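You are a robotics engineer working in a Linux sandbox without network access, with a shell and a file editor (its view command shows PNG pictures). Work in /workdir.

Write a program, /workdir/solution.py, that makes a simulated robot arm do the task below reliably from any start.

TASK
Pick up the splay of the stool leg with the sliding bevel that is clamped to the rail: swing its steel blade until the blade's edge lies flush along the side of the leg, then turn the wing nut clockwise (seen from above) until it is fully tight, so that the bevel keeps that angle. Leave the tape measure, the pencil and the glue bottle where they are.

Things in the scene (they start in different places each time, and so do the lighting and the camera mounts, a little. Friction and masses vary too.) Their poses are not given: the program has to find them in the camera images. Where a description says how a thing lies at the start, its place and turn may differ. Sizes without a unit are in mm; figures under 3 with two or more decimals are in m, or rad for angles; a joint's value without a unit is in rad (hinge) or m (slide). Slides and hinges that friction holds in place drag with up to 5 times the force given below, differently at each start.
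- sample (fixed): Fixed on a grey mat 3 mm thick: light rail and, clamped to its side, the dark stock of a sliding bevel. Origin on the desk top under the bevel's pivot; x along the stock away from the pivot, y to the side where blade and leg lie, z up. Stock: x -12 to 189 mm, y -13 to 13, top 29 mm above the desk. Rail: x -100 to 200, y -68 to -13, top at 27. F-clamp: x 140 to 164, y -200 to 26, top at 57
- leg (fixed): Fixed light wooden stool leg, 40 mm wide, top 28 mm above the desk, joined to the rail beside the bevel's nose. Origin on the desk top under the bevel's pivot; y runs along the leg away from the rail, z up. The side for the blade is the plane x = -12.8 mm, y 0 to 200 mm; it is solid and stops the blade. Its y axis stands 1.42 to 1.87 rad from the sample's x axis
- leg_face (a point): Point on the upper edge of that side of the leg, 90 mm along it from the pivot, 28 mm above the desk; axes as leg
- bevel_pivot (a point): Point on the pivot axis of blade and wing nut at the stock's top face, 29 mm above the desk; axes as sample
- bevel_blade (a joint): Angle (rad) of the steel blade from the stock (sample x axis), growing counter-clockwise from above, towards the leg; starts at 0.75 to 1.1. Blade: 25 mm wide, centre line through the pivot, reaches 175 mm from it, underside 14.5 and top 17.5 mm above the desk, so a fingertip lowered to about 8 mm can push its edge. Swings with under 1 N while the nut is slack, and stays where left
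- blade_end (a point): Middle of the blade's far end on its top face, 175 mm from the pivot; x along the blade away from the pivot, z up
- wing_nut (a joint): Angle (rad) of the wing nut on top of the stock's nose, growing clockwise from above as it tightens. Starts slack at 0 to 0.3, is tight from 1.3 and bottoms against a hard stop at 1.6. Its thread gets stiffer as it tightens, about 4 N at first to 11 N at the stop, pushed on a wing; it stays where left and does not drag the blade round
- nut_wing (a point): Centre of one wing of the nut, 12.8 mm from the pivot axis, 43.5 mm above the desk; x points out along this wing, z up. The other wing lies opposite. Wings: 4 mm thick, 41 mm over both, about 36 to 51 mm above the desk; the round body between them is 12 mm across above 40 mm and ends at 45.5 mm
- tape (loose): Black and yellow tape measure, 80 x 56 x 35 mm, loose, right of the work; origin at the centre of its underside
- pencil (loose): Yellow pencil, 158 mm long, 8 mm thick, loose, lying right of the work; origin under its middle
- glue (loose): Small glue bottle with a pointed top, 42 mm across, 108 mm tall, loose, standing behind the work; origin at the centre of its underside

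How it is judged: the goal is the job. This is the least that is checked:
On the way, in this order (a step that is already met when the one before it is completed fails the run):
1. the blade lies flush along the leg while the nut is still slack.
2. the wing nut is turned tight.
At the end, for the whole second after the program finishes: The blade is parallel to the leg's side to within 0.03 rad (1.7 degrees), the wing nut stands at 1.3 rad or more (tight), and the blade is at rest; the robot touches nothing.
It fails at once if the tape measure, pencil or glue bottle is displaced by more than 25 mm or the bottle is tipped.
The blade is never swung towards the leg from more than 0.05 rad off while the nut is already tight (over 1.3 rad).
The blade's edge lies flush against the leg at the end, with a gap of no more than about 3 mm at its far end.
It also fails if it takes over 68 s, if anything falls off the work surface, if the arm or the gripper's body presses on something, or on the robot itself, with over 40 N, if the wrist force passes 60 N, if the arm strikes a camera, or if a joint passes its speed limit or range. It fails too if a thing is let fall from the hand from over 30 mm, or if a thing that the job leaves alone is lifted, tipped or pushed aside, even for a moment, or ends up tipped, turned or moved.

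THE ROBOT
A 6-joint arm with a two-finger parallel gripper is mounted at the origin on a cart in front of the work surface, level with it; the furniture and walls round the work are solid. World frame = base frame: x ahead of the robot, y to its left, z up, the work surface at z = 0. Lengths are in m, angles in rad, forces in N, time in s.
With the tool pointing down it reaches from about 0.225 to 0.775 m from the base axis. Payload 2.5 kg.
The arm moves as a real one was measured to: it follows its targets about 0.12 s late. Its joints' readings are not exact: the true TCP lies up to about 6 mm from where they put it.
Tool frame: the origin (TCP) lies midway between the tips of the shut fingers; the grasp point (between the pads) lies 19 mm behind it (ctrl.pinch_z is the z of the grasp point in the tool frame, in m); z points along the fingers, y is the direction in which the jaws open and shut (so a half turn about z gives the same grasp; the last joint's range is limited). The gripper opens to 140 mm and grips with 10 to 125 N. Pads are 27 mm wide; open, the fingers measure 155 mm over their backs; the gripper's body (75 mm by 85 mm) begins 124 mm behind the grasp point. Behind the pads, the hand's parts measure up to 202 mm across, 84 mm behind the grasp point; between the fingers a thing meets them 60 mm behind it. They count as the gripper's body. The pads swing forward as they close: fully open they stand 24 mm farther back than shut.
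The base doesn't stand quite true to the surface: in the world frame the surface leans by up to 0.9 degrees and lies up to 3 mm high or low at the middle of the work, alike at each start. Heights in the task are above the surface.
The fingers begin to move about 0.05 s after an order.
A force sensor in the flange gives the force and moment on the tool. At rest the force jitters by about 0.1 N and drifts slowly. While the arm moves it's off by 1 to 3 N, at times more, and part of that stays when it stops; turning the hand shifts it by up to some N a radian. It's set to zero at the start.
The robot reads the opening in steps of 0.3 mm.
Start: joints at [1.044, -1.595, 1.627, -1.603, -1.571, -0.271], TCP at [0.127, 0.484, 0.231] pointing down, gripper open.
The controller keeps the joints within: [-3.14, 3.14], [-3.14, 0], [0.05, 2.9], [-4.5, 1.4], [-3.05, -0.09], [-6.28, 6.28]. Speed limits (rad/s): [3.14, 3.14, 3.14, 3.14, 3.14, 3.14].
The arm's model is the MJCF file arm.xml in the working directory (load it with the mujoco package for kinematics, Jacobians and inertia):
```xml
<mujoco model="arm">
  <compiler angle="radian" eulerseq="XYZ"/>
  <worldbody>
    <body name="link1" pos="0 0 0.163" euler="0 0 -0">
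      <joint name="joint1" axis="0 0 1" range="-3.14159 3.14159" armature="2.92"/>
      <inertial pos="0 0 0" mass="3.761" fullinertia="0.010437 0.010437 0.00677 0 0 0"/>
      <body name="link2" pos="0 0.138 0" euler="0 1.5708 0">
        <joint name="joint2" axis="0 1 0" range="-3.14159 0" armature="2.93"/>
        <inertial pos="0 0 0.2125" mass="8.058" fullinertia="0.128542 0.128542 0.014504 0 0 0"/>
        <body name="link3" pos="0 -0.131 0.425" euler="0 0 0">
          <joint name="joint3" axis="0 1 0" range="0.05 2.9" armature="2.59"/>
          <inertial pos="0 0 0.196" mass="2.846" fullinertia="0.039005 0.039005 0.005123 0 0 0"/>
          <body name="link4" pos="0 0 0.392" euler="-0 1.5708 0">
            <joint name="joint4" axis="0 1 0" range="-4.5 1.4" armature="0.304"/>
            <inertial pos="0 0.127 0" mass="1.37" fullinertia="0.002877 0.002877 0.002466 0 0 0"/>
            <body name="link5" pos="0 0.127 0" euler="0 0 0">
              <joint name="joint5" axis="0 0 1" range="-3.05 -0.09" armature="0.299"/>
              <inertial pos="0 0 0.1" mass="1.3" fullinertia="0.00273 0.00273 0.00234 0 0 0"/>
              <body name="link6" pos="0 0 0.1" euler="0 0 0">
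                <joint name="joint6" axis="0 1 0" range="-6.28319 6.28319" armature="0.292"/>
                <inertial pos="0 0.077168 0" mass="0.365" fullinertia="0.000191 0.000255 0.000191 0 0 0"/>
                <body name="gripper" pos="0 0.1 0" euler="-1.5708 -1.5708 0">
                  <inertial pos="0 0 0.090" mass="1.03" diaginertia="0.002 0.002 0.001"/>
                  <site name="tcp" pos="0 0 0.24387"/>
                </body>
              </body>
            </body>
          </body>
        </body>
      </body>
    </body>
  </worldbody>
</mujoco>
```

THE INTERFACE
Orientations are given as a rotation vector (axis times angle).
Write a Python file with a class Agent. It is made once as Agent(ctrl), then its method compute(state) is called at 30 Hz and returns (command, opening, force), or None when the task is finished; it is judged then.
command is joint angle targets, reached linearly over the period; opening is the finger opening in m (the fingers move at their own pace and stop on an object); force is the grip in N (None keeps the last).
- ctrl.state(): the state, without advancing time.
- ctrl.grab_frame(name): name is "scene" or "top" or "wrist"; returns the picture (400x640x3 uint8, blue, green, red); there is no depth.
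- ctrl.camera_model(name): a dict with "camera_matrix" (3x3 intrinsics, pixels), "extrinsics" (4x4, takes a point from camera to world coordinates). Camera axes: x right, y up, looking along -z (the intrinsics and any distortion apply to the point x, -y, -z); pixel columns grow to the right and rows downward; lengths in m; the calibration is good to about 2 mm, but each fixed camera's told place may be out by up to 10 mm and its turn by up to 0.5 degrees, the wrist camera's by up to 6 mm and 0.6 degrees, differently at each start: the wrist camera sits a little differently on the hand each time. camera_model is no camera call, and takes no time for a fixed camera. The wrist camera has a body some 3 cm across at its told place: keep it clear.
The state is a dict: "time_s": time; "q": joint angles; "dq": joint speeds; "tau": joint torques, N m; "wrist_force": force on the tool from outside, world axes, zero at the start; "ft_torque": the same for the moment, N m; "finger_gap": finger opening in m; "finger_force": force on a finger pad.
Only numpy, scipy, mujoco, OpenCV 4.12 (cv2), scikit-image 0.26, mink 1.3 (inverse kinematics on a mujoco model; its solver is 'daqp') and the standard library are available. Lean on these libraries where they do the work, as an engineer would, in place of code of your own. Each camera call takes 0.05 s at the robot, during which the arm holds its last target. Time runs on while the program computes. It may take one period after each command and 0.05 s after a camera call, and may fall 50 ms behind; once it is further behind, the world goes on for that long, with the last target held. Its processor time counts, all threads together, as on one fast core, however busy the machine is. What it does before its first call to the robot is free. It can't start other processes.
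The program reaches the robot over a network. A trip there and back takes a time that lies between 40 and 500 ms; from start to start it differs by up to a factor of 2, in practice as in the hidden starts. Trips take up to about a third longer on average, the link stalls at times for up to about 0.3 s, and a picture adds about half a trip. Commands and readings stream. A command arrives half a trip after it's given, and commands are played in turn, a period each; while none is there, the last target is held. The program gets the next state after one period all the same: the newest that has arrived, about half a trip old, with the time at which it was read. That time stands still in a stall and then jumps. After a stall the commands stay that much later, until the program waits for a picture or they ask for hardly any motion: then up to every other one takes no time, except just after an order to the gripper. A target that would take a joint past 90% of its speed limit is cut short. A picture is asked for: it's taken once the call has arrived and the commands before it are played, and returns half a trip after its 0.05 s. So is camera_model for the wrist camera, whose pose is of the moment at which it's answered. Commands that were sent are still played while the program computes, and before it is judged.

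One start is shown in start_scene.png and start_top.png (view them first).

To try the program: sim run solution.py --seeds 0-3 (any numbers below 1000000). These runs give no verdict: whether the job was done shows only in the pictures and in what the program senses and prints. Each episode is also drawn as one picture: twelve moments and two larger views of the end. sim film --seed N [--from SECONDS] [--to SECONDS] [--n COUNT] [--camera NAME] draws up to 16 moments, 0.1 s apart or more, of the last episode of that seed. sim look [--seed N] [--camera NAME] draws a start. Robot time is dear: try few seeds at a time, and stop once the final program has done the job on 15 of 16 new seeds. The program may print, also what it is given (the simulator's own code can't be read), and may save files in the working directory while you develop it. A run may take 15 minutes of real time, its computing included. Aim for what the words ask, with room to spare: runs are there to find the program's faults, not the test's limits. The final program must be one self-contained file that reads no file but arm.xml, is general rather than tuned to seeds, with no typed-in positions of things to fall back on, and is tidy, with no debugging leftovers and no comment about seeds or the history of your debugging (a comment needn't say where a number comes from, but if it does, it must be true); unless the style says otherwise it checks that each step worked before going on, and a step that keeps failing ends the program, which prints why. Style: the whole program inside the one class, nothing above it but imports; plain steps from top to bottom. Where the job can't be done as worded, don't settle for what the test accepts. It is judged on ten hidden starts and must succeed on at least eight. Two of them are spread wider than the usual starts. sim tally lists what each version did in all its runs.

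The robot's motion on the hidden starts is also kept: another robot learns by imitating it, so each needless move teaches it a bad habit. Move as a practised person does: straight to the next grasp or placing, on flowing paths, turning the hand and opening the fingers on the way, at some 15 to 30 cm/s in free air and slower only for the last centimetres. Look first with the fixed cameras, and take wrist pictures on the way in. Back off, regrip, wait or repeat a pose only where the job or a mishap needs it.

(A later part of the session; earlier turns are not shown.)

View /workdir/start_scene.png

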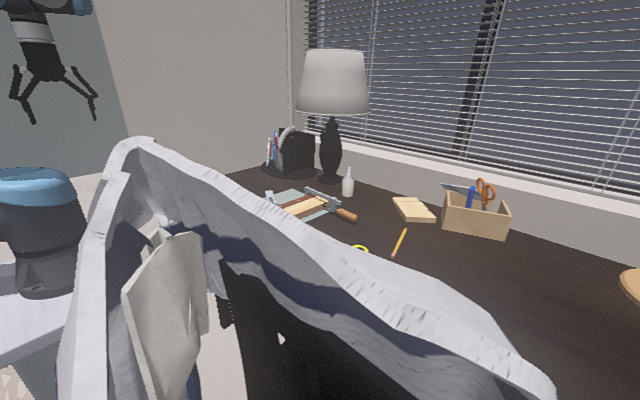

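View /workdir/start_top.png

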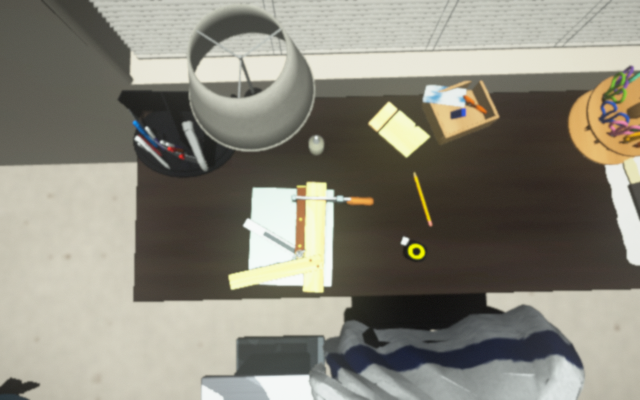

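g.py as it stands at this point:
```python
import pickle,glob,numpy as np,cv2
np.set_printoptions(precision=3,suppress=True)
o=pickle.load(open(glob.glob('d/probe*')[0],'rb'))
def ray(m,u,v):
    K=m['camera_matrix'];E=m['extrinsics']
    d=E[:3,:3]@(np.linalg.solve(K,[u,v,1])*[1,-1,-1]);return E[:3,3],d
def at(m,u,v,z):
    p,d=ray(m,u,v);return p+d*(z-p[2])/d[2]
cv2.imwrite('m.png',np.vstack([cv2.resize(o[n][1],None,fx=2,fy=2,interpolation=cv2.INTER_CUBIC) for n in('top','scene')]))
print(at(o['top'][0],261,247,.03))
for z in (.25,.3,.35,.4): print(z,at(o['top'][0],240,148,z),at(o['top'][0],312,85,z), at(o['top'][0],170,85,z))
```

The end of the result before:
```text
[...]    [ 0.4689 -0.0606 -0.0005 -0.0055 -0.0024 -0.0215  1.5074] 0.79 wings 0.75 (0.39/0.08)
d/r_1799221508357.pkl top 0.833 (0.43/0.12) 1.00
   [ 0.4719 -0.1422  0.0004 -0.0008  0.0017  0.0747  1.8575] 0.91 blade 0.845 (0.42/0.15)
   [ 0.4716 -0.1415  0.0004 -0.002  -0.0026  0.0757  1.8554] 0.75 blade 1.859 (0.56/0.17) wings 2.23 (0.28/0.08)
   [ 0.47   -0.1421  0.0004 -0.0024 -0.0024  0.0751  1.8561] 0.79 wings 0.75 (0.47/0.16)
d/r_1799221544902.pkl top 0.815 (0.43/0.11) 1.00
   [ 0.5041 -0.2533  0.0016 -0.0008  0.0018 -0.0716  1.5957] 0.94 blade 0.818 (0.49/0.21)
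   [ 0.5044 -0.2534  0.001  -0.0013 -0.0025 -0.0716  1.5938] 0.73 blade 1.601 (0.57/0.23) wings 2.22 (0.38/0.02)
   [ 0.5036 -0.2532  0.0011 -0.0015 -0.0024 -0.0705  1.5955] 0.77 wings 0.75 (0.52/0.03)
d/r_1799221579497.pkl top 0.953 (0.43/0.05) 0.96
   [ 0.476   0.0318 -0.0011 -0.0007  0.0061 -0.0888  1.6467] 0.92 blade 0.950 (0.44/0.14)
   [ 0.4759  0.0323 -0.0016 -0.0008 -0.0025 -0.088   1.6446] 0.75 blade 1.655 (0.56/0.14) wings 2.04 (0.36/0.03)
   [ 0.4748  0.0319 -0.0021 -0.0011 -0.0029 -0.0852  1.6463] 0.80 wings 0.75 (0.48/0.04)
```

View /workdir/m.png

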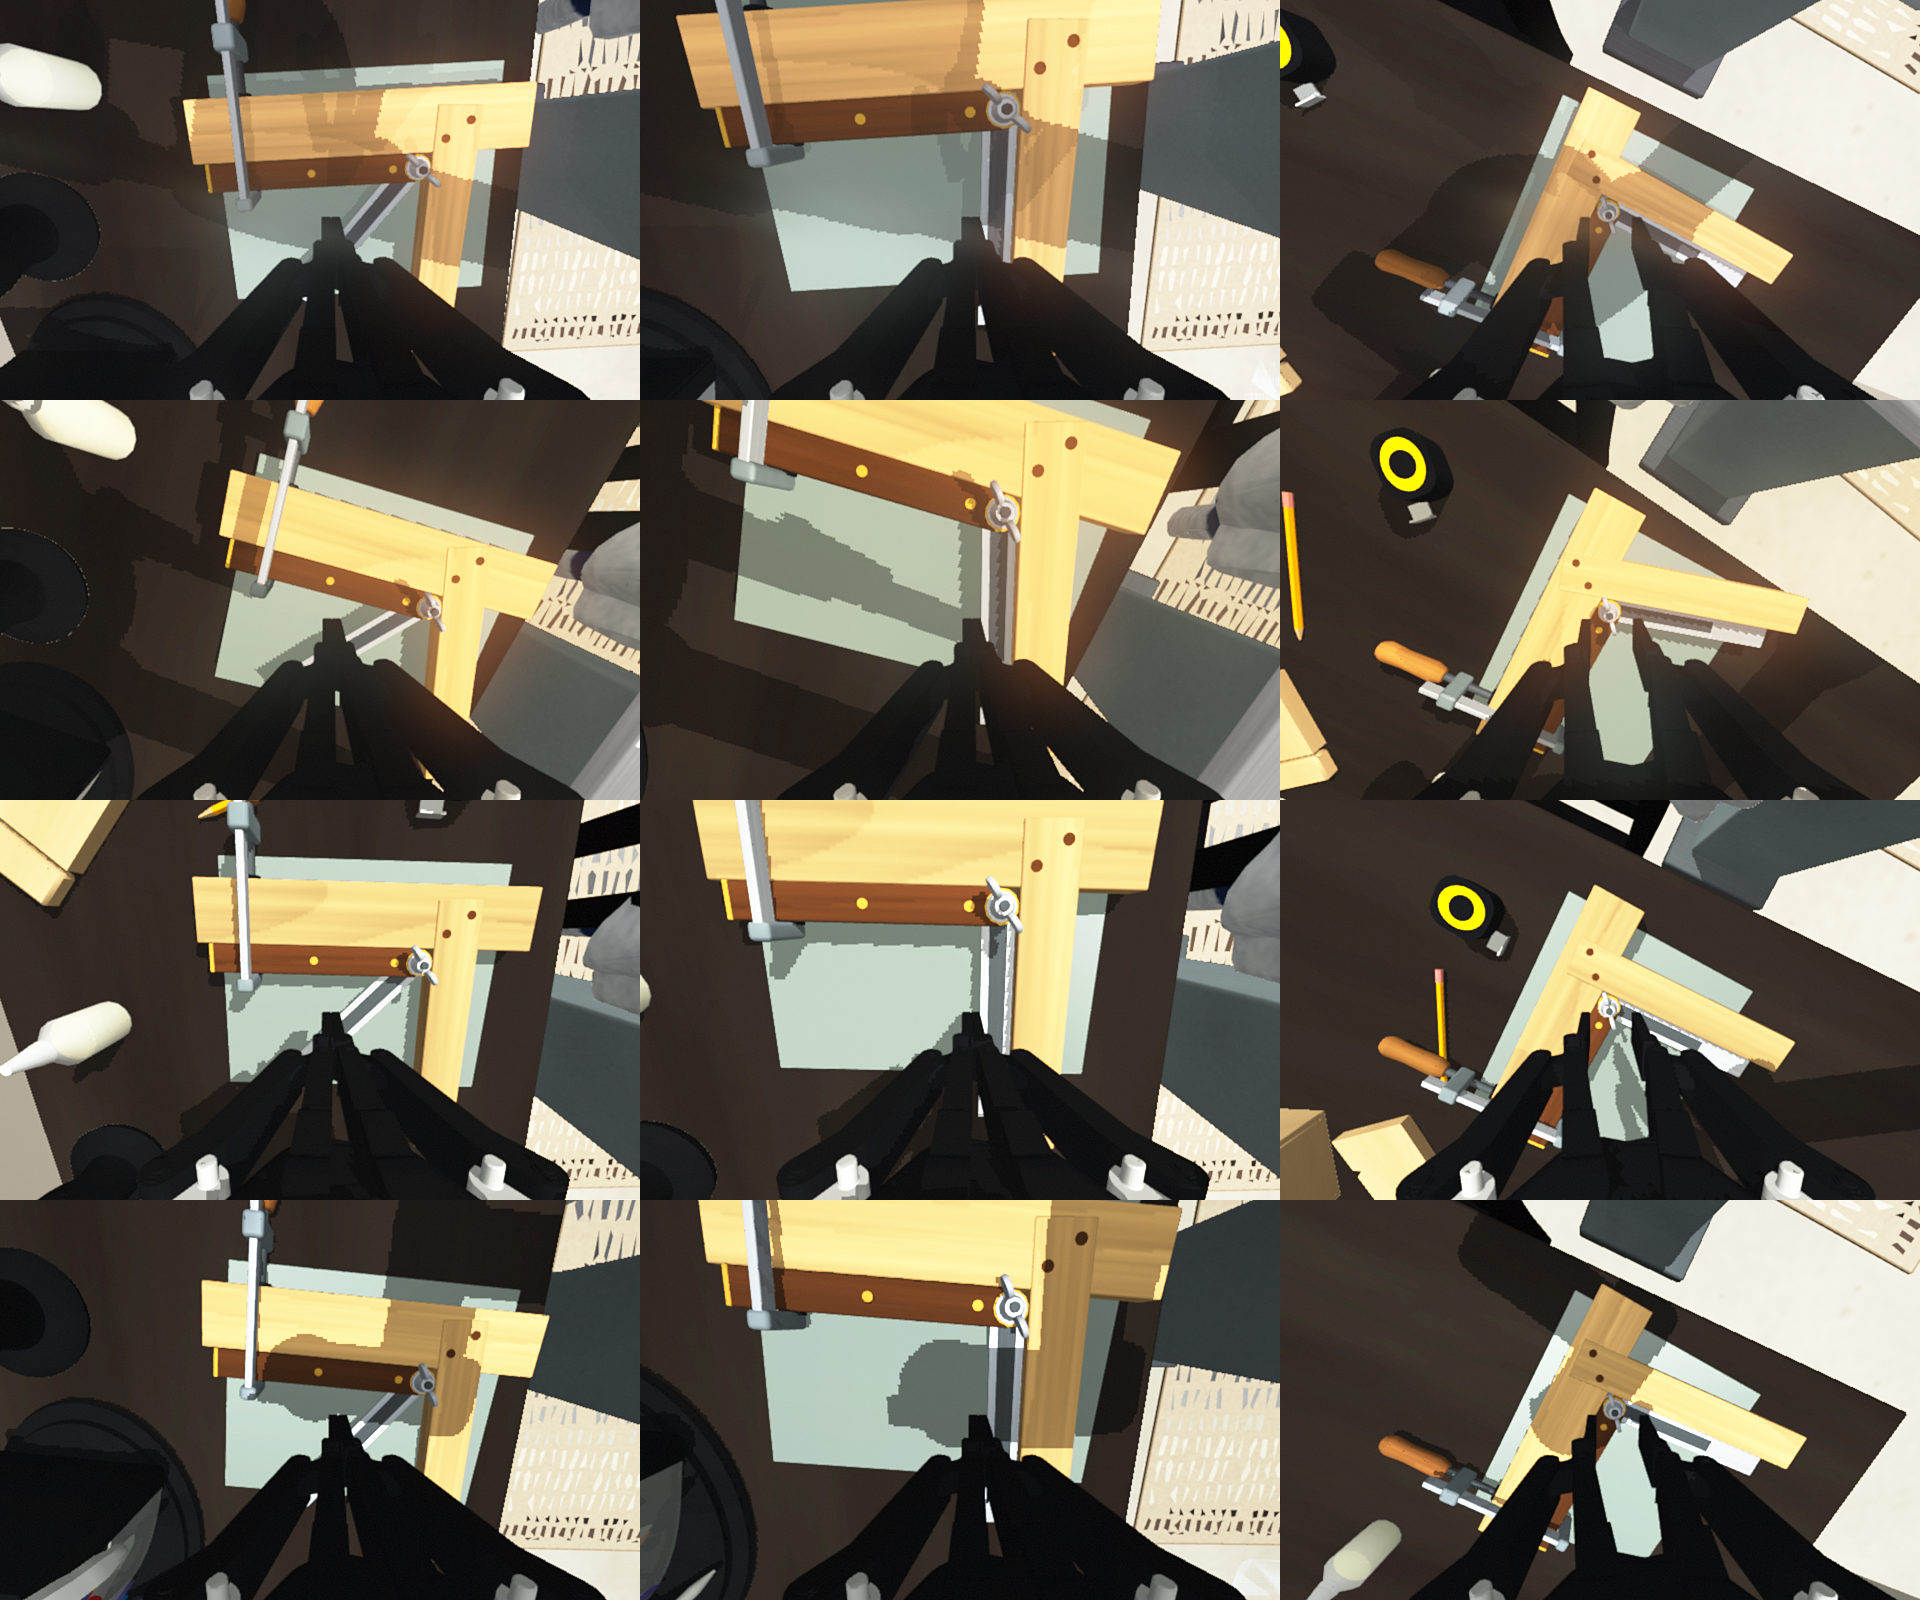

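```bash
cd /workdir; cat >> g.py <<'E'
def tri(a,b):
    p,d=ray(o['top'][0],*a); q,e=ray(o['scene'][0],*b); t=np.linalg.lstsq(np.c_[d,-e],q-p,rcond=None)[0]; return p+t[0]*d,np.linalg.norm(p+t[0]*d-q-t[1]*e)
c,err=tri((248,83),(333.5,116)); print('rim centre',c,err,'near',at(o['top'][0],248,146.5,c[2]),'right',at(o['top'][0],312,83,c[2]))
print('glue',at(o['top'][0],323,136,.03))
for uv in((137,137),(200,170),(300,225),(400,262)):
    p,d=ray(o['scene'][0],*uv); print(uv,[ (p+d*t).round(2) for t in(.2,.3,.4,.5)])
for uv in((340,316),(400,322),(500,305),(310,360)): print(uv,[at(o['top'][0],*uv,z).round(2) for z in(0,.15,.3)])
E
python g.py; cat solution.py; awk 'length>100' solution.py
```

```bash
cd /workdir; sim film --seed 117 --from 3.5 --to 14 --n 12 --camera scene
```

```text
[ 0.469 -0.011  0.03 ]
0.25 [0.691 0.015 0.25 ] [ 0.84  -0.154  0.25 ] [0.845 0.179 0.25 ]
0.3 [0.68  0.008 0.3  ] [ 0.821 -0.154  0.3  ] [0.826 0.164 0.3  ]
0.35 [0.668 0.001 0.35 ] [ 0.803 -0.153  0.35 ] [0.807 0.15  0.35 ]
0.4 [ 0.656 -0.006  0.4  ] [ 0.784 -0.152  0.4  ] [0.789 0.135 0.4  ]
rim centre [ 0.838 -0.007  0.275] 0.01662220890019302 near [ 0.689 -0.007  0.275] right [ 0.835 -0.154  0.275]
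glue [ 0.774 -0.185  0.03 ]
(137, 137) [array([ 0.11, -0.46,  0.34]), array([ 0.13, -0.34,  0.32]), array([ 0.16, -0.22,  0.31]), array([ 0.19, -0.1 ,  0.29])]
(200, 170) [array([ 0.13, -0.5 ,  0.32]), array([ 0.17, -0.4 ,  0.29]), array([ 0.21, -0.3 ,  0.26]), array([ 0.25, -0.2 ,  0.23])]
(300, 225) [array([ 0.17, -0.57,  0.28]), array([ 0.23, -0.5 ,  0.23]), array([ 0.29, -0.43,  0.19]), array([ 0.35, -0.37,  0.14])]
(400, 262) [array([ 0.22, -0.63,  0.26]), array([ 0.3 , -0.59,  0.2 ]), array([ 0.38, -0.56,  0.14]), array([ 0.46, -0.52,  0.07])]
(340, 316) [array([ 0.28, -0.22,  0.  ]), array([ 0.3 , -0.21,  0.15]), array([ 0.31, -0.2 ,  0.3 ])]
(400, 322) [array([ 0.26, -0.38,  0.  ]), array([ 0.28, -0.36,  0.15]), array([ 0.3 , -0.33,  0.3 ])]
(500, 305) [array([ 0.3 , -0.66,  0.  ]), array([ 0.31, -0.6 ,  0.15]), array([ 0.33, -0.55,  0.3 ])]
(310, 360) [array([ 0.16, -0.14,  0.  ]), array([ 0.19, -0.14,  0.15]), array([ 0.22, -0.14,  0.3 ])]
import cv2
import mink
import mujoco
import numpy as np
from scipy.interpolate import BSpline
from scipy.optimize import least_squares
from scipy.spatial.transform import Rotation


class Agent:
    """Swings the bevel's blade flush to the leg, then tightens the wing nut.

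    The hand always points down, so a hand pose is (x, y, z, yaw). The work's pose is
    (x, y, z, lean about x, lean about y, yaw, leg angle), with its origin under the pivot.
    """

    PERIOD = 1 / 30
    SPEED, ACCELERATION = 0.30, 0.5
    TURN_RADIUS = 0.12          # m of path that one rad of the hand's turn counts for
    FORCE_GUARD = 45.0
    TRIES = 3

    PAD_HALF_WIDTH, PAD_THICKNESS, PAD_OPEN_SETBACK = 0.013, 0.007, 0.024
    RAIL_TOP, LEG_TOP, STOCK_TOP, BLADE_TOP = 0.027, 0.028, 0.029, 0.0175
    LEG_SIDE, LEG_WIDTH = 0.0128, 0.040
    WASHER_RADIUS, WASHER_TOP = 0.0102, 0.031
    STOCK_HALF_WIDTH, BLADE_HALF_WIDTH, GROOVE_HALF_WIDTH = 0.013, 0.0125, 0.006

    # Fingertip heights above the desk.
    LOOK_HEIGHT, PUSH_HEIGHT, CLEAR_HEIGHT, PINCH_HEIGHT = 0.065, 0.009, 0.080, 0.041
    NUT_OPENING = 0.034
    LIGHT_GRIP, FIRM_GRIP = 15.0, 60.0
    FREE_TURN = 1.3             # from the tightest slack nut to its stop
    LEAST_TURN = 1.0            # from the tightest slack nut to tight
    STOP_FORCE, STOP_TORQUE = 6.0, 1.1      # above the stiffest drag of blade and thread
    FLUSH_TOLERANCE = 0.02

    # How far a picture may be expected to shift each term of the work's pose.
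    DOUBT_FROM_ABOVE = np.array([0.02, 0.02, 0.0005, 0.001, 0.001, 0.1, 0.2])
    DOUBT_FIRST_LOOK = np.array([0.02, 0.02, 0.005, 0.005, 0.005, 0.05, 0.05])
    DOUBT_LATER = np.array([0.002, 0.002, 0.0002, 0.001, 0.001, 0.005, 0.001])

    class Failed(Exception):
        """A step did not work; the message says why."""

    def __init__(self, ctrl):
        self.ctrl = ctrl
        model = mujoco.MjModel.from_xml_path("arm.xml")
        self.commanded = mink.Configuration(model)
        self.measured = mink.Configuration(model)
        self.tcp_task = mink.FrameTask("tcp", "site", position_cost=1.0, orientation_cost=1.0)
        self.state = ctrl.state()
        self.commanded.update(self.state["q"])
        self.target = self.hand_pose()
        self.opening, self.grip = self.state["finger_gap"], self.FIRM_GRIP
        self.steps = self.job()

    def compute(self, state):
        self.state = state
        try:
            return next(self.steps, None)
        except self.Failed as why:
            print(f"Stopped: {why}")
            return None

    # ------------------------------------------------------------------ the job

    def job(self):
        # Find the work from above, and the wrist camera's true mount from the fingers it sees.
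        top = self.fixed_view("top")
        self.work = self.fit_work(top, self.search_work(top), self.DOUBT_FROM_ABOVE)
        self.blade = self.find_blade(top)
        self.mount = self.fit_mount()

        # Go to the blade, shutting the fingers, and take a close look before going down.
        self.opening = 0.0
        yield from self.move(self.behind_blade(self.LOOK_HEIGHT))
        view = yield from self.wrist_view()
        self.work = self.fit_work(view, self.search_work(view, self.work), self.DOUBT_FIRST_LOOK)
        self.blade = self.find_blade(view)

        # Swing the blade until the leg stops it, and see that it lies flush.
        for attempt in range(self.TRIES):
            if attempt:
                yield from self.move(*self.lift_from_blade(), self.behind_blade(self.LOOK_HEIGHT))
            stopped = yield from self.swing_blade()
            view = yield from self.wrist_view()
            self.work = self.fit_work(view, self.work, self.DOUBT_LATER, washer=True)
            self.blade = self.find_blade(view)
            if stopped and self.work[6] - self.blade < self.FLUSH_TOLERANCE:
                break
        else:
            raise self.Failed("the blade does not come to lie flush along the leg")

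        # Turn the nut until its stop is felt, lift off, and see how far it has turned.
        self.wings, turned = self.find_wings(view), 0.0
        for attempt in range(self.TRIES):
            pinched = yield from self.pinch_nut([] if attempt else self.lift_from_blade())
            stopped = pinched and (yield from self.turn_nut(max(self.FREE_TURN - turned, 0)))
            yield from self.let_go()
            view = yield from self.wrist_view()
            self.work = self.fit_work(view, self.work, self.DOUBT_LATER, washer=True)
            before, self.wings = self.wings, self.find_wings(view)
            turned += (before - self.wings + 0.5) % np.pi - 0.5
            if stopped and turned > self.LEAST_TURN:
                break
        else:
            raise self.Failed(f"the nut is not at its stop after turning {turned:.2f} rad")

        print(f"Done: blade {self.work[6] - self.blade:+.3f} rad from the leg, "
              f"nut turned {turned:.2f} rad to its stop")

    def swing_blade(self):
        """Lowers the shut fingers behind the blade and sweeps it round; True if the leg stops it."""
        start = self.behind_blade(self.PUSH_HEIGHT)
        x, y, _ = self.to_work(start[:3])
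        radius, first = np.hypot(x, y), np.arctan2(y, x)
        short_of_flush = self.BLADE_HALF_WIDTH + self.PAD_THICKNESS + 0.0015
        angles = np.linspace(first, self.work[6] - np.arcsin(short_of_flush / radius), 7)
        arc = [self.push_pose(radius * np.cos(a), radius * np.sin(a), self.PUSH_HEIGHT)
               for a in angles[1:]]
        yield from self.move(self.behind_blade(0.03), start, *arc, speed=0.12)

        # Creep the last millimetres, never far ahead of the hand, until the force rises.
        push = self.work_rotation().apply([-np.sin(self.work[6]), np.cos(self.work[6]), 0])
        free_force, crept = self.state["wrist_force"], 0.0
        for _ in range(round(3.0 / self.PERIOD)):
            lead = self.lag()[:3] @ push
            if (free_force - self.state["wrist_force"]) @ push > self.STOP_FORCE:
                yield self.command(self.target - np.r_[lead * push, 0])
                return True
            step = np.clip(min(0.002 - lead, 0.007 - crept), 0, 0.007 * self.PERIOD)
            crept += step
            yield self.command(self.target + np.r_[step * push, 0])
        return False

    def pinch_nut(self, way_out):
        """Arcs over to the nut, opening on the way, and shuts the pads; True if they hold it."""
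        for command in self.move(*way_out, self.over_nut(self.CLEAR_HEIGHT),
                                 self.over_nut(0.056), self.over_nut(self.PINCH_HEIGHT)):
            yield command
            if self.to_work(self.target[:3])[2] > 0.045:
                self.opening = self.NUT_OPENING
        yield from self.wait_until(lambda: abs(self.lag()[2]) < 0.006)
        self.opening, self.grip = 0.0, self.LIGHT_GRIP
        return (yield from self.wait_until(lambda: self.state["finger_force"] > self.grip / 2))

    def turn_nut(self, free_turn):
        """Turns clockwise, briskly for free_turn and then by feel; True if the stop is felt.

        While the grip firms up and all through the turn, the target gives way to wherever the
        nut pulls the hand, which keeps the hand on the nut's axis.
        """
        free_torque, gone, rate = self.state["ft_torque"][2], 0.0, 0.0
        for _ in range(round(7.0 / self.PERIOD)):
            lag = self.lag()
            if self.state["ft_torque"][2] - free_torque > self.STOP_TORQUE:
                self.target = self.target - lag
                return True
            if gone > free_turn + 1.2:
                break
            rate = min(rate + 4 * self.PERIOD, np.clip(3 * (free_turn - gone) + 0.4, 0.4, 1.3))
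            late = gone > free_turn and lag[3] < -0.16
            step = 0.0 if late else rate * self.PERIOD
            gone += step
            self.grip = min(self.grip + 80 * self.PERIOD, self.FIRM_GRIP)
            yield self.command(self.target - np.r_[0.2 * lag[:3], step])
        return False

    def let_go(self):
        self.opening = self.NUT_OPENING
        yield from self.wait_until(lambda: self.state["finger_gap"] > 0.018)
        yield from self.move(self.target + [0, 0, 0.05, 0])

    # ------------------------------------------------------------------ hand poses on the work

    def work_rotation(self, work=None):
        return Rotation.from_euler("XYZ", (self.work if work is None else work)[3:6])

    def to_world(self, points, work=None):
        work = self.work if work is None else work
        return np.asarray(points) @ self.work_rotation(work).as_matrix().T + work[:3]

    def to_work(self, point):
        return self.work_rotation().apply(point - self.work[:3], inverse=True)

    def push_pose(self, x, y, height):
        """Finger backs parallel to the leg, wrist camera on the pivot's side."""
        yaw = self.work[5] + self.work[6] - np.pi
        return np.r_[self.to_world([x, y, height]), yaw]

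    def behind_blade(self, height):
        """Between blade and stock, with room to both."""
        slant = self.work[6] - self.blade
        back = (self.BLADE_HALF_WIDTH + self.PAD_THICKNESS * abs(np.cos(slant))
                + self.PAD_HALF_WIDTH * abs(np.sin(slant)) + 0.007)
        c, s = np.cos(self.blade), np.sin(self.blade)
        along = max(0.09, (self.STOCK_HALF_WIDTH + self.PAD_HALF_WIDTH + 0.008 + back * c) / s)
        return self.push_pose(along * c + back * s, along * s - back * c, height)

    def lift_from_blade(self):
        """Poses that lead off the blade's edge and up."""
        x, y, _ = self.to_work(self.target[:3])
        x, y = x + 0.005 * np.sin(self.work[6]), y - 0.005 * np.cos(self.work[6])
        return [self.push_pose(x, y, 0.012), self.push_pose(x, y, self.CLEAR_HEIGHT)]

    def over_nut(self, height):
        """Pads parallel to the wings, by the shorter turn of the hand."""
        turn = (self.work[5] + self.wings - self.target[3] + np.pi / 2) % np.pi - np.pi / 2
        return np.r_[self.to_world([0, 0, height]), self.target[3] + turn]

    # ------------------------------------------------------------------ motion

    def hand_frame(self):
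        self.measured.update(self.state["q"])
        return self.measured.get_transform_frame_to_world("tcp", "site").as_matrix()

    def hand_pose(self):
        frame = self.hand_frame()
        return np.r_[frame[:3, 3], np.arctan2(frame[1, 0], frame[0, 0])]

    def lag(self):
        """How far the hand, as last reported, is behind its target."""
        lag = self.target - self.hand_pose()
        lag[3] = (lag[3] + np.pi) % (2 * np.pi) - np.pi
        return lag

    def command(self, pose):
        self.target = pose
        down = mink.SO3.from_rpy_radians(np.pi, 0.0, pose[3])
        self.tcp_task.set_target(mink.SE3.from_rotation_and_translation(down, pose[:3]))
        for _ in range(2):
            step = mink.solve_ik(self.commanded, [self.tcp_task], 1.0, "daqp", damping=1e-9)
            self.commanded.integrate_inplace(step, 1.0)
        return self.commanded.q, self.opening, self.grip

    def wait_until(self, done, seconds=2.0):
        for _ in range(round(seconds / self.PERIOD)):
            if done():
                return True
            yield self.command(self.target)
        return False

    def move(self, *poses, speed=SPEED):
        """One smooth stroke to the last pose, rounding the others and slowing for bends."""
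        points = np.array([self.target, *poses])
        degree = min(len(poses), 2)
        knots = np.r_[[0] * degree, np.linspace(0, 1, len(points) - degree + 1), [1] * degree]
        path = BSpline(knots, points, degree)(np.linspace(0, 1, 300))

        strides = np.diff(path, axis=0) * [1, 1, 1, self.TURN_RADIUS]
        lengths = np.linalg.norm(strides, axis=1) + 1e-9
        bend = np.linalg.norm(np.diff(strides / lengths[:, None], axis=0), axis=1) / lengths[1:]
        limit = np.r_[0, self.ACCELERATION / np.maximum(bend, self.ACCELERATION / speed**2), 0]
        distance = np.r_[0, np.cumsum(lengths)]
        pace = np.sqrt((limit + 2 * self.ACCELERATION * abs(distance - distance[:, None])).min(axis=1))
        clock = np.r_[0, np.cumsum(2 * lengths / (pace[1:] + pace[:-1]))]
        moments = np.arange(0, clock[-1] + self.PERIOD, self.PERIOD)[1:]

        free_force = self.state["wrist_force"]
        for moment in moments:
            yield self.command(np.array([np.interp(moment, clock, axis) for axis in path.T]))
            if np.linalg.norm(self.state["wrist_force"] - free_force) > self.FORCE_GUARD:
                raise self.Failed("the hand met something in its way")

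    # ------------------------------------------------------------------ pictures

    def fixed_view(self, name):
        """A view is (picture, intrinsics, camera frame)."""
        camera = self.ctrl.camera_model(name)
        picture = self.ctrl.grab_frame(name).astype(np.float32)
        return picture, camera["camera_matrix"], camera["extrinsics"]

    def wrist_view(self):
        yield from self.wait_until(lambda: np.all(abs(self.lag()) < [0.001, 0.001, 0.001, 0.01]))
        picture = self.ctrl.grab_frame("wrist").astype(np.float32)
        self.state = self.ctrl.state()
        return picture, self.wrist_intrinsics, self.hand_frame() @ self.mount

    @staticmethod
    def project(view, points):
        _, intrinsics, frame = view
        rays = ((points - frame[:3, 3]) @ frame[:3, :3] * [1, -1, -1]) @ intrinsics.T
        return rays[..., :2] / rays[..., 2:]

    @staticmethod
    def sample(image, pixels):
        return cv2.remap(image, pixels.astype(np.float32), None, cv2.INTER_LINEAR,
                         borderMode=cv2.BORDER_REPLICATE)

    @staticmethod
    def turned(x, y, z, angle):
        """The points (x, y, z) turned about the z axis; all arguments broadcast."""
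        c, s = np.cos(angle), np.sin(angle)
        return np.stack(np.broadcast_arrays(x * c - y * s, x * s + y * c, z), axis=-1)

    def fit_edges(self, picture, edges, tints, start, doubt, reaches):
        """Adjusts parameters until the model's edges lie on those in the picture.

        edges(parameters) gives each edge's two ends in pixels. Going along an edge, its
        tint (weights on blue, green and red) is stronger on the left.
        Returns the parameters and the share of each edge that was found in its place.
        """
        along = np.linspace(0, 1, 24)[:, None]

        def points(parameters):
            ends = edges(parameters)
            return ends[:, :1] + along * (ends[:, 1:] - ends[:, :1])

        parameters = start
        for reach in reaches:
            expected = points(parameters)
            tangent = expected[:, -1:] - expected[:, :1]
            normal = tangent[..., ::-1] * [1, -1] / np.linalg.norm(tangent, axis=2, keepdims=True)
            offsets = np.arange(-reach, reach + 0.1, 0.25)
            probes = expected[:, :, None] + offsets[:, None] * normal[:, :, None]
            profile = np.array([self.sample(picture, p) @ tint for p, tint in zip(probes, tints)])
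            rise, offsets = profile[..., 8:] - profile[..., :-8], offsets[4:-4]
            peak = rise.max(axis=2, keepdims=True)
            crest = np.abs(offsets - offsets[rise.argmax(axis=2)][..., None]) < 1.6
            weight = np.maximum(rise - 0.5 * peak, 0) * crest + 1e-9
            found = expected + normal * (weight @ offsets / weight.sum(axis=2))[..., None]
            seen = peak[..., 0] > 15

            def misses(parameters):
                return ((points(parameters) - found) * normal).sum(axis=2)

            def residuals(parameters):
                miss = misses(parameters)[seen] / (0.15 * reach)
                return np.r_[np.arcsinh(miss), (parameters - start) / doubt]

            parameters = least_squares(residuals, parameters, x_scale=doubt, ftol=1e-4).x
        return parameters, (seen & (np.abs(misses(parameters)) < 1.2)).mean(axis=1)

    def fit_mount(self):
        """The wrist camera's frame in the hand, corrected on the outline of the open pads."""
        picture, self.wrist_intrinsics, frame = self.fixed_view("wrist")
        told = np.linalg.inv(self.hand_frame()) @ frame
        x, tip = self.PAD_HALF_WIDTH, -self.PAD_OPEN_SETBACK
        inner = self.state["finger_gap"] / 2
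        outer = inner + self.PAD_THICKNESS
        outline = np.array([[x, outer, tip - 0.03], [x, outer, tip], [x, inner, tip],
                            [-x, inner, tip], [-x, inner, tip - 0.03]])
        right = np.stack([outline[:-1], outline[1:]], axis=1)
        ends = np.concatenate([right[:, ::-1], right * [1, -1, 1]])
        ends = ends + 0.15 * (ends[:, ::-1] - ends)

        def mount(change):
            frame = told.copy()
            frame[:3, :3] = Rotation.from_rotvec(change[3:]).as_matrix() @ told[:3, :3]
            frame[:3, 3] += change[:3]
            return frame

        change, found = self.fit_edges(
            picture, lambda c: self.project((picture, self.wrist_intrinsics, mount(c)), ends),
            [np.ones(3) / 3] * len(ends), np.zeros(6), np.array([0.002] * 3 + [0.003] * 3),
            (16, 8, 4, 3))
        if found.mean() < 0.6:
            raise self.Failed("the wrist camera does not see the fingers where they should be")
        return mount(change)

    def search_work(self, view, near=None):
        """The rough pose of the work: where the T of rail and leg best covers light wood."""
        cell, half = 0.005, 44
        if near is None:
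            centre, extent = (0.5, 0.0), 0.7
            shapes = [(yaw, leg) for yaw in np.arange(-np.pi, np.pi, 0.1)
                      for leg in (1.48, 1.645, 1.81)]
        else:
            centre, extent, shapes = near[:2], 0.27, [near[5:]]
        grid = np.arange(-extent, extent, cell)
        x, y = np.meshgrid(centre[0] + grid, centre[1] + grid, indexing="ij")
        wood = np.clip(view[0][..., 2] - view[0][..., 0], 0, view[0][..., 1] - 60).clip(0, 70)
        plan = self.sample(wood, self.project(view, self.turned(x, y, self.LEG_TOP, 0)))
        u, v = np.mgrid[-half:half + 1, -half:half + 1] * cell
        matches = []
        for yaw, leg in shapes:
            a, b, _ = np.moveaxis(self.turned(u, v, 0, -yaw), 2, 0)
            shape = (a > -0.1) & (a < 0.2) & (b > -0.068) & (b < -0.013)
            a, b, _ = np.moveaxis(self.turned(u, v, 0, -yaw - leg), 2, 0)
            shape |= (a > -0.04) & (a < 0.2) & (b > self.LEG_SIDE) & (b < self.LEG_SIDE + self.LEG_WIDTH)
            scores = cv2.matchTemplate(plan, shape.astype(np.float32), cv2.TM_CCOEFF)
            _, score, _, (j, i) = cv2.minMaxLoc(scores)
            matches.append((score, x[i + half, 0], y[0, j + half], 0, 0, 0, yaw, leg))
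        return np.array(max(matches)[1:])

    def fit_work(self, view, start, doubt, washer=False):
        """The exact pose of the work, from its upper edges and, close up, the nut's washer."""
        wood, steel, light, dark = [-1, 0, 1], [1, 0, -1], [0, 1, 0], [0, -1, 0]
        near, far = self.LEG_SIDE, self.LEG_SIDE + self.LEG_WIDTH
        outline = [  # from, to, height, tint, whether it turns with the leg
            ((-0.095, -0.068), (0.020, -0.068), self.RAIL_TOP, wood, False),
            ((0.020, -0.068), (0.130, -0.068), self.RAIL_TOP, wood, False),
            ((0.200, -0.064), (0.200, -0.017), self.RAIL_TOP, wood, False),
            ((-0.100, -0.017), (-0.100, -0.064), self.RAIL_TOP, wood, False),
            ((-0.065, -0.013), (-0.096, -0.013), self.RAIL_TOP, wood, False),
            ((0.130, -0.013), (0.025, -0.013), self.RAIL_TOP + 0.001, light, False),
            ((0.130, 0.013), (0.040, 0.013), self.STOCK_TOP, dark, False),
            ((0.025, near), (0.190, near), self.LEG_TOP, wood, True),
            ((0.100, far), (0.015, far), self.LEG_TOP, wood, True),
            ((0.190, far), (0.105, far), self.LEG_TOP, wood, True)]
        if washer:
            for angle in np.arange(6) * np.pi / 3:
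                rim = self.turned(self.WASHER_RADIUS, np.array([-0.003, 0.003]), 0, angle)
                outline.append((rim[0, :2], rim[1, :2], self.WASHER_TOP, steel, False))
        flat = np.array([edge[:2] for edge in outline])
        height, tints, on_leg = (np.array([edge[k] for edge in outline]) for k in (2, 3, 4))

        def ends(work):
            turn = on_leg[:, None] * work[6]
            return self.to_world(self.turned(flat[..., 0], flat[..., 1], height[:, None], turn), work)

        # An outer edge is of no use where the camera sees the like-coloured side below it.
        first, last = np.moveaxis(ends(start), 1, 0)
        outward = np.cross(last - first, [0, 0, 1])
        sight = view[2][:3, 3] - first
        facing = (outward * sight).sum(axis=1) / np.linalg.norm(outward, axis=1) / sight[:, 2]
        use = (facing < 0.04) | np.array([edge[3] in (light, steel) for edge in outline])
        reaches = (5, 4, 3) if washer else (12, 7, 4, 3)
        work, found = self.fit_edges(view[0], lambda w: self.project(view, ends(w)[use]),
                                     tints[use], start, doubt, reaches)
        if found.mean() < 0.35:
            raise self.Failed("the rail and the leg are not found in the picture")
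        return work

    def find_blade(self, view):
        """The blade's angle from the stock, by the two sides of the dark groove along it."""
        angles = np.arange(0.5, self.work[6] + 0.08, 0.003)[:, None]
        radii = np.linspace(0.025, 0.105, 40)
        brightness = np.log(view[0][..., 0] + 30)

        def line(offset):
            points = self.to_world(self.turned(radii, offset, self.BLADE_TOP, angles))
            return self.sample(brightness, self.project(view, points))

        score = 0
        for side in (-1, 1):
            steps = [line(side * (self.GROOVE_HALF_WIDTH + d)) - line(side * (self.GROOVE_HALF_WIDTH - d))
                     for d in (0.0006, 0.0015, 0.003)]
            score = score + np.clip(steps, 0, 0.3).mean(axis=(0, 2))
        if score.max() < 0.06:
            raise self.Failed("the blade is not found in the picture")
        return angles[score.argmax(), 0]

    def find_wings(self, view):
        """The wings' direction from the stock (0 to pi): a grey bar over yellow or brown wood."""
        angles = np.arange(0, 2 * np.pi, np.pi / 180)[:, None]
        radii = np.linspace(0.013, 0.019, 7)
        greyness = view[0][..., 0] / (view[0][..., 2] + 20)

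        def strip(*offsets):
            return np.mean([self.sample(greyness, self.project(view, self.to_world(
                self.turned(radii, offset, 0.047, angles)))) for offset in offsets], axis=0)

        contrast = strip(-0.0015, 0, 0.0015) - np.maximum(strip(0.004, 0.0055), strip(-0.004, -0.0055))
        score = contrast.clip(0).mean(axis=1).reshape(2, -1).sum(axis=0)
        if score.max() < 0.05:
            raise self.Failed("the wing nut is not found in the picture")
        return angles[score.argmax(), 0]
        """Lowers the shut fingers behind the blade and sweeps it round; True if the leg stops it."""
        pace = np.sqrt((limit + 2 * self.ACCELERATION * abs(distance - distance[:, None])).min(axis=1))
            shape |= (a > -0.04) & (a < 0.2) & (b > self.LEG_SIDE) & (b < self.LEG_SIDE + self.LEG_WIDTH)
            return self.to_world(self.turned(flat[..., 0], flat[..., 1], height[:, None], turn), work)
            steps = [line(side * (self.GROOVE_HALF_WIDTH + d)) - line(side * (self.GROOVE_HALF_WIDTH - d))
        contrast = strip(-0.0015, 0, 0.0015) - np.maximum(strip(0.004, 0.0055), strip(-0.004, -0.0055))
```

```text
picture: /workdir/pics/part_0_117.png
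```

View /workdir/pics/part_0_117.png

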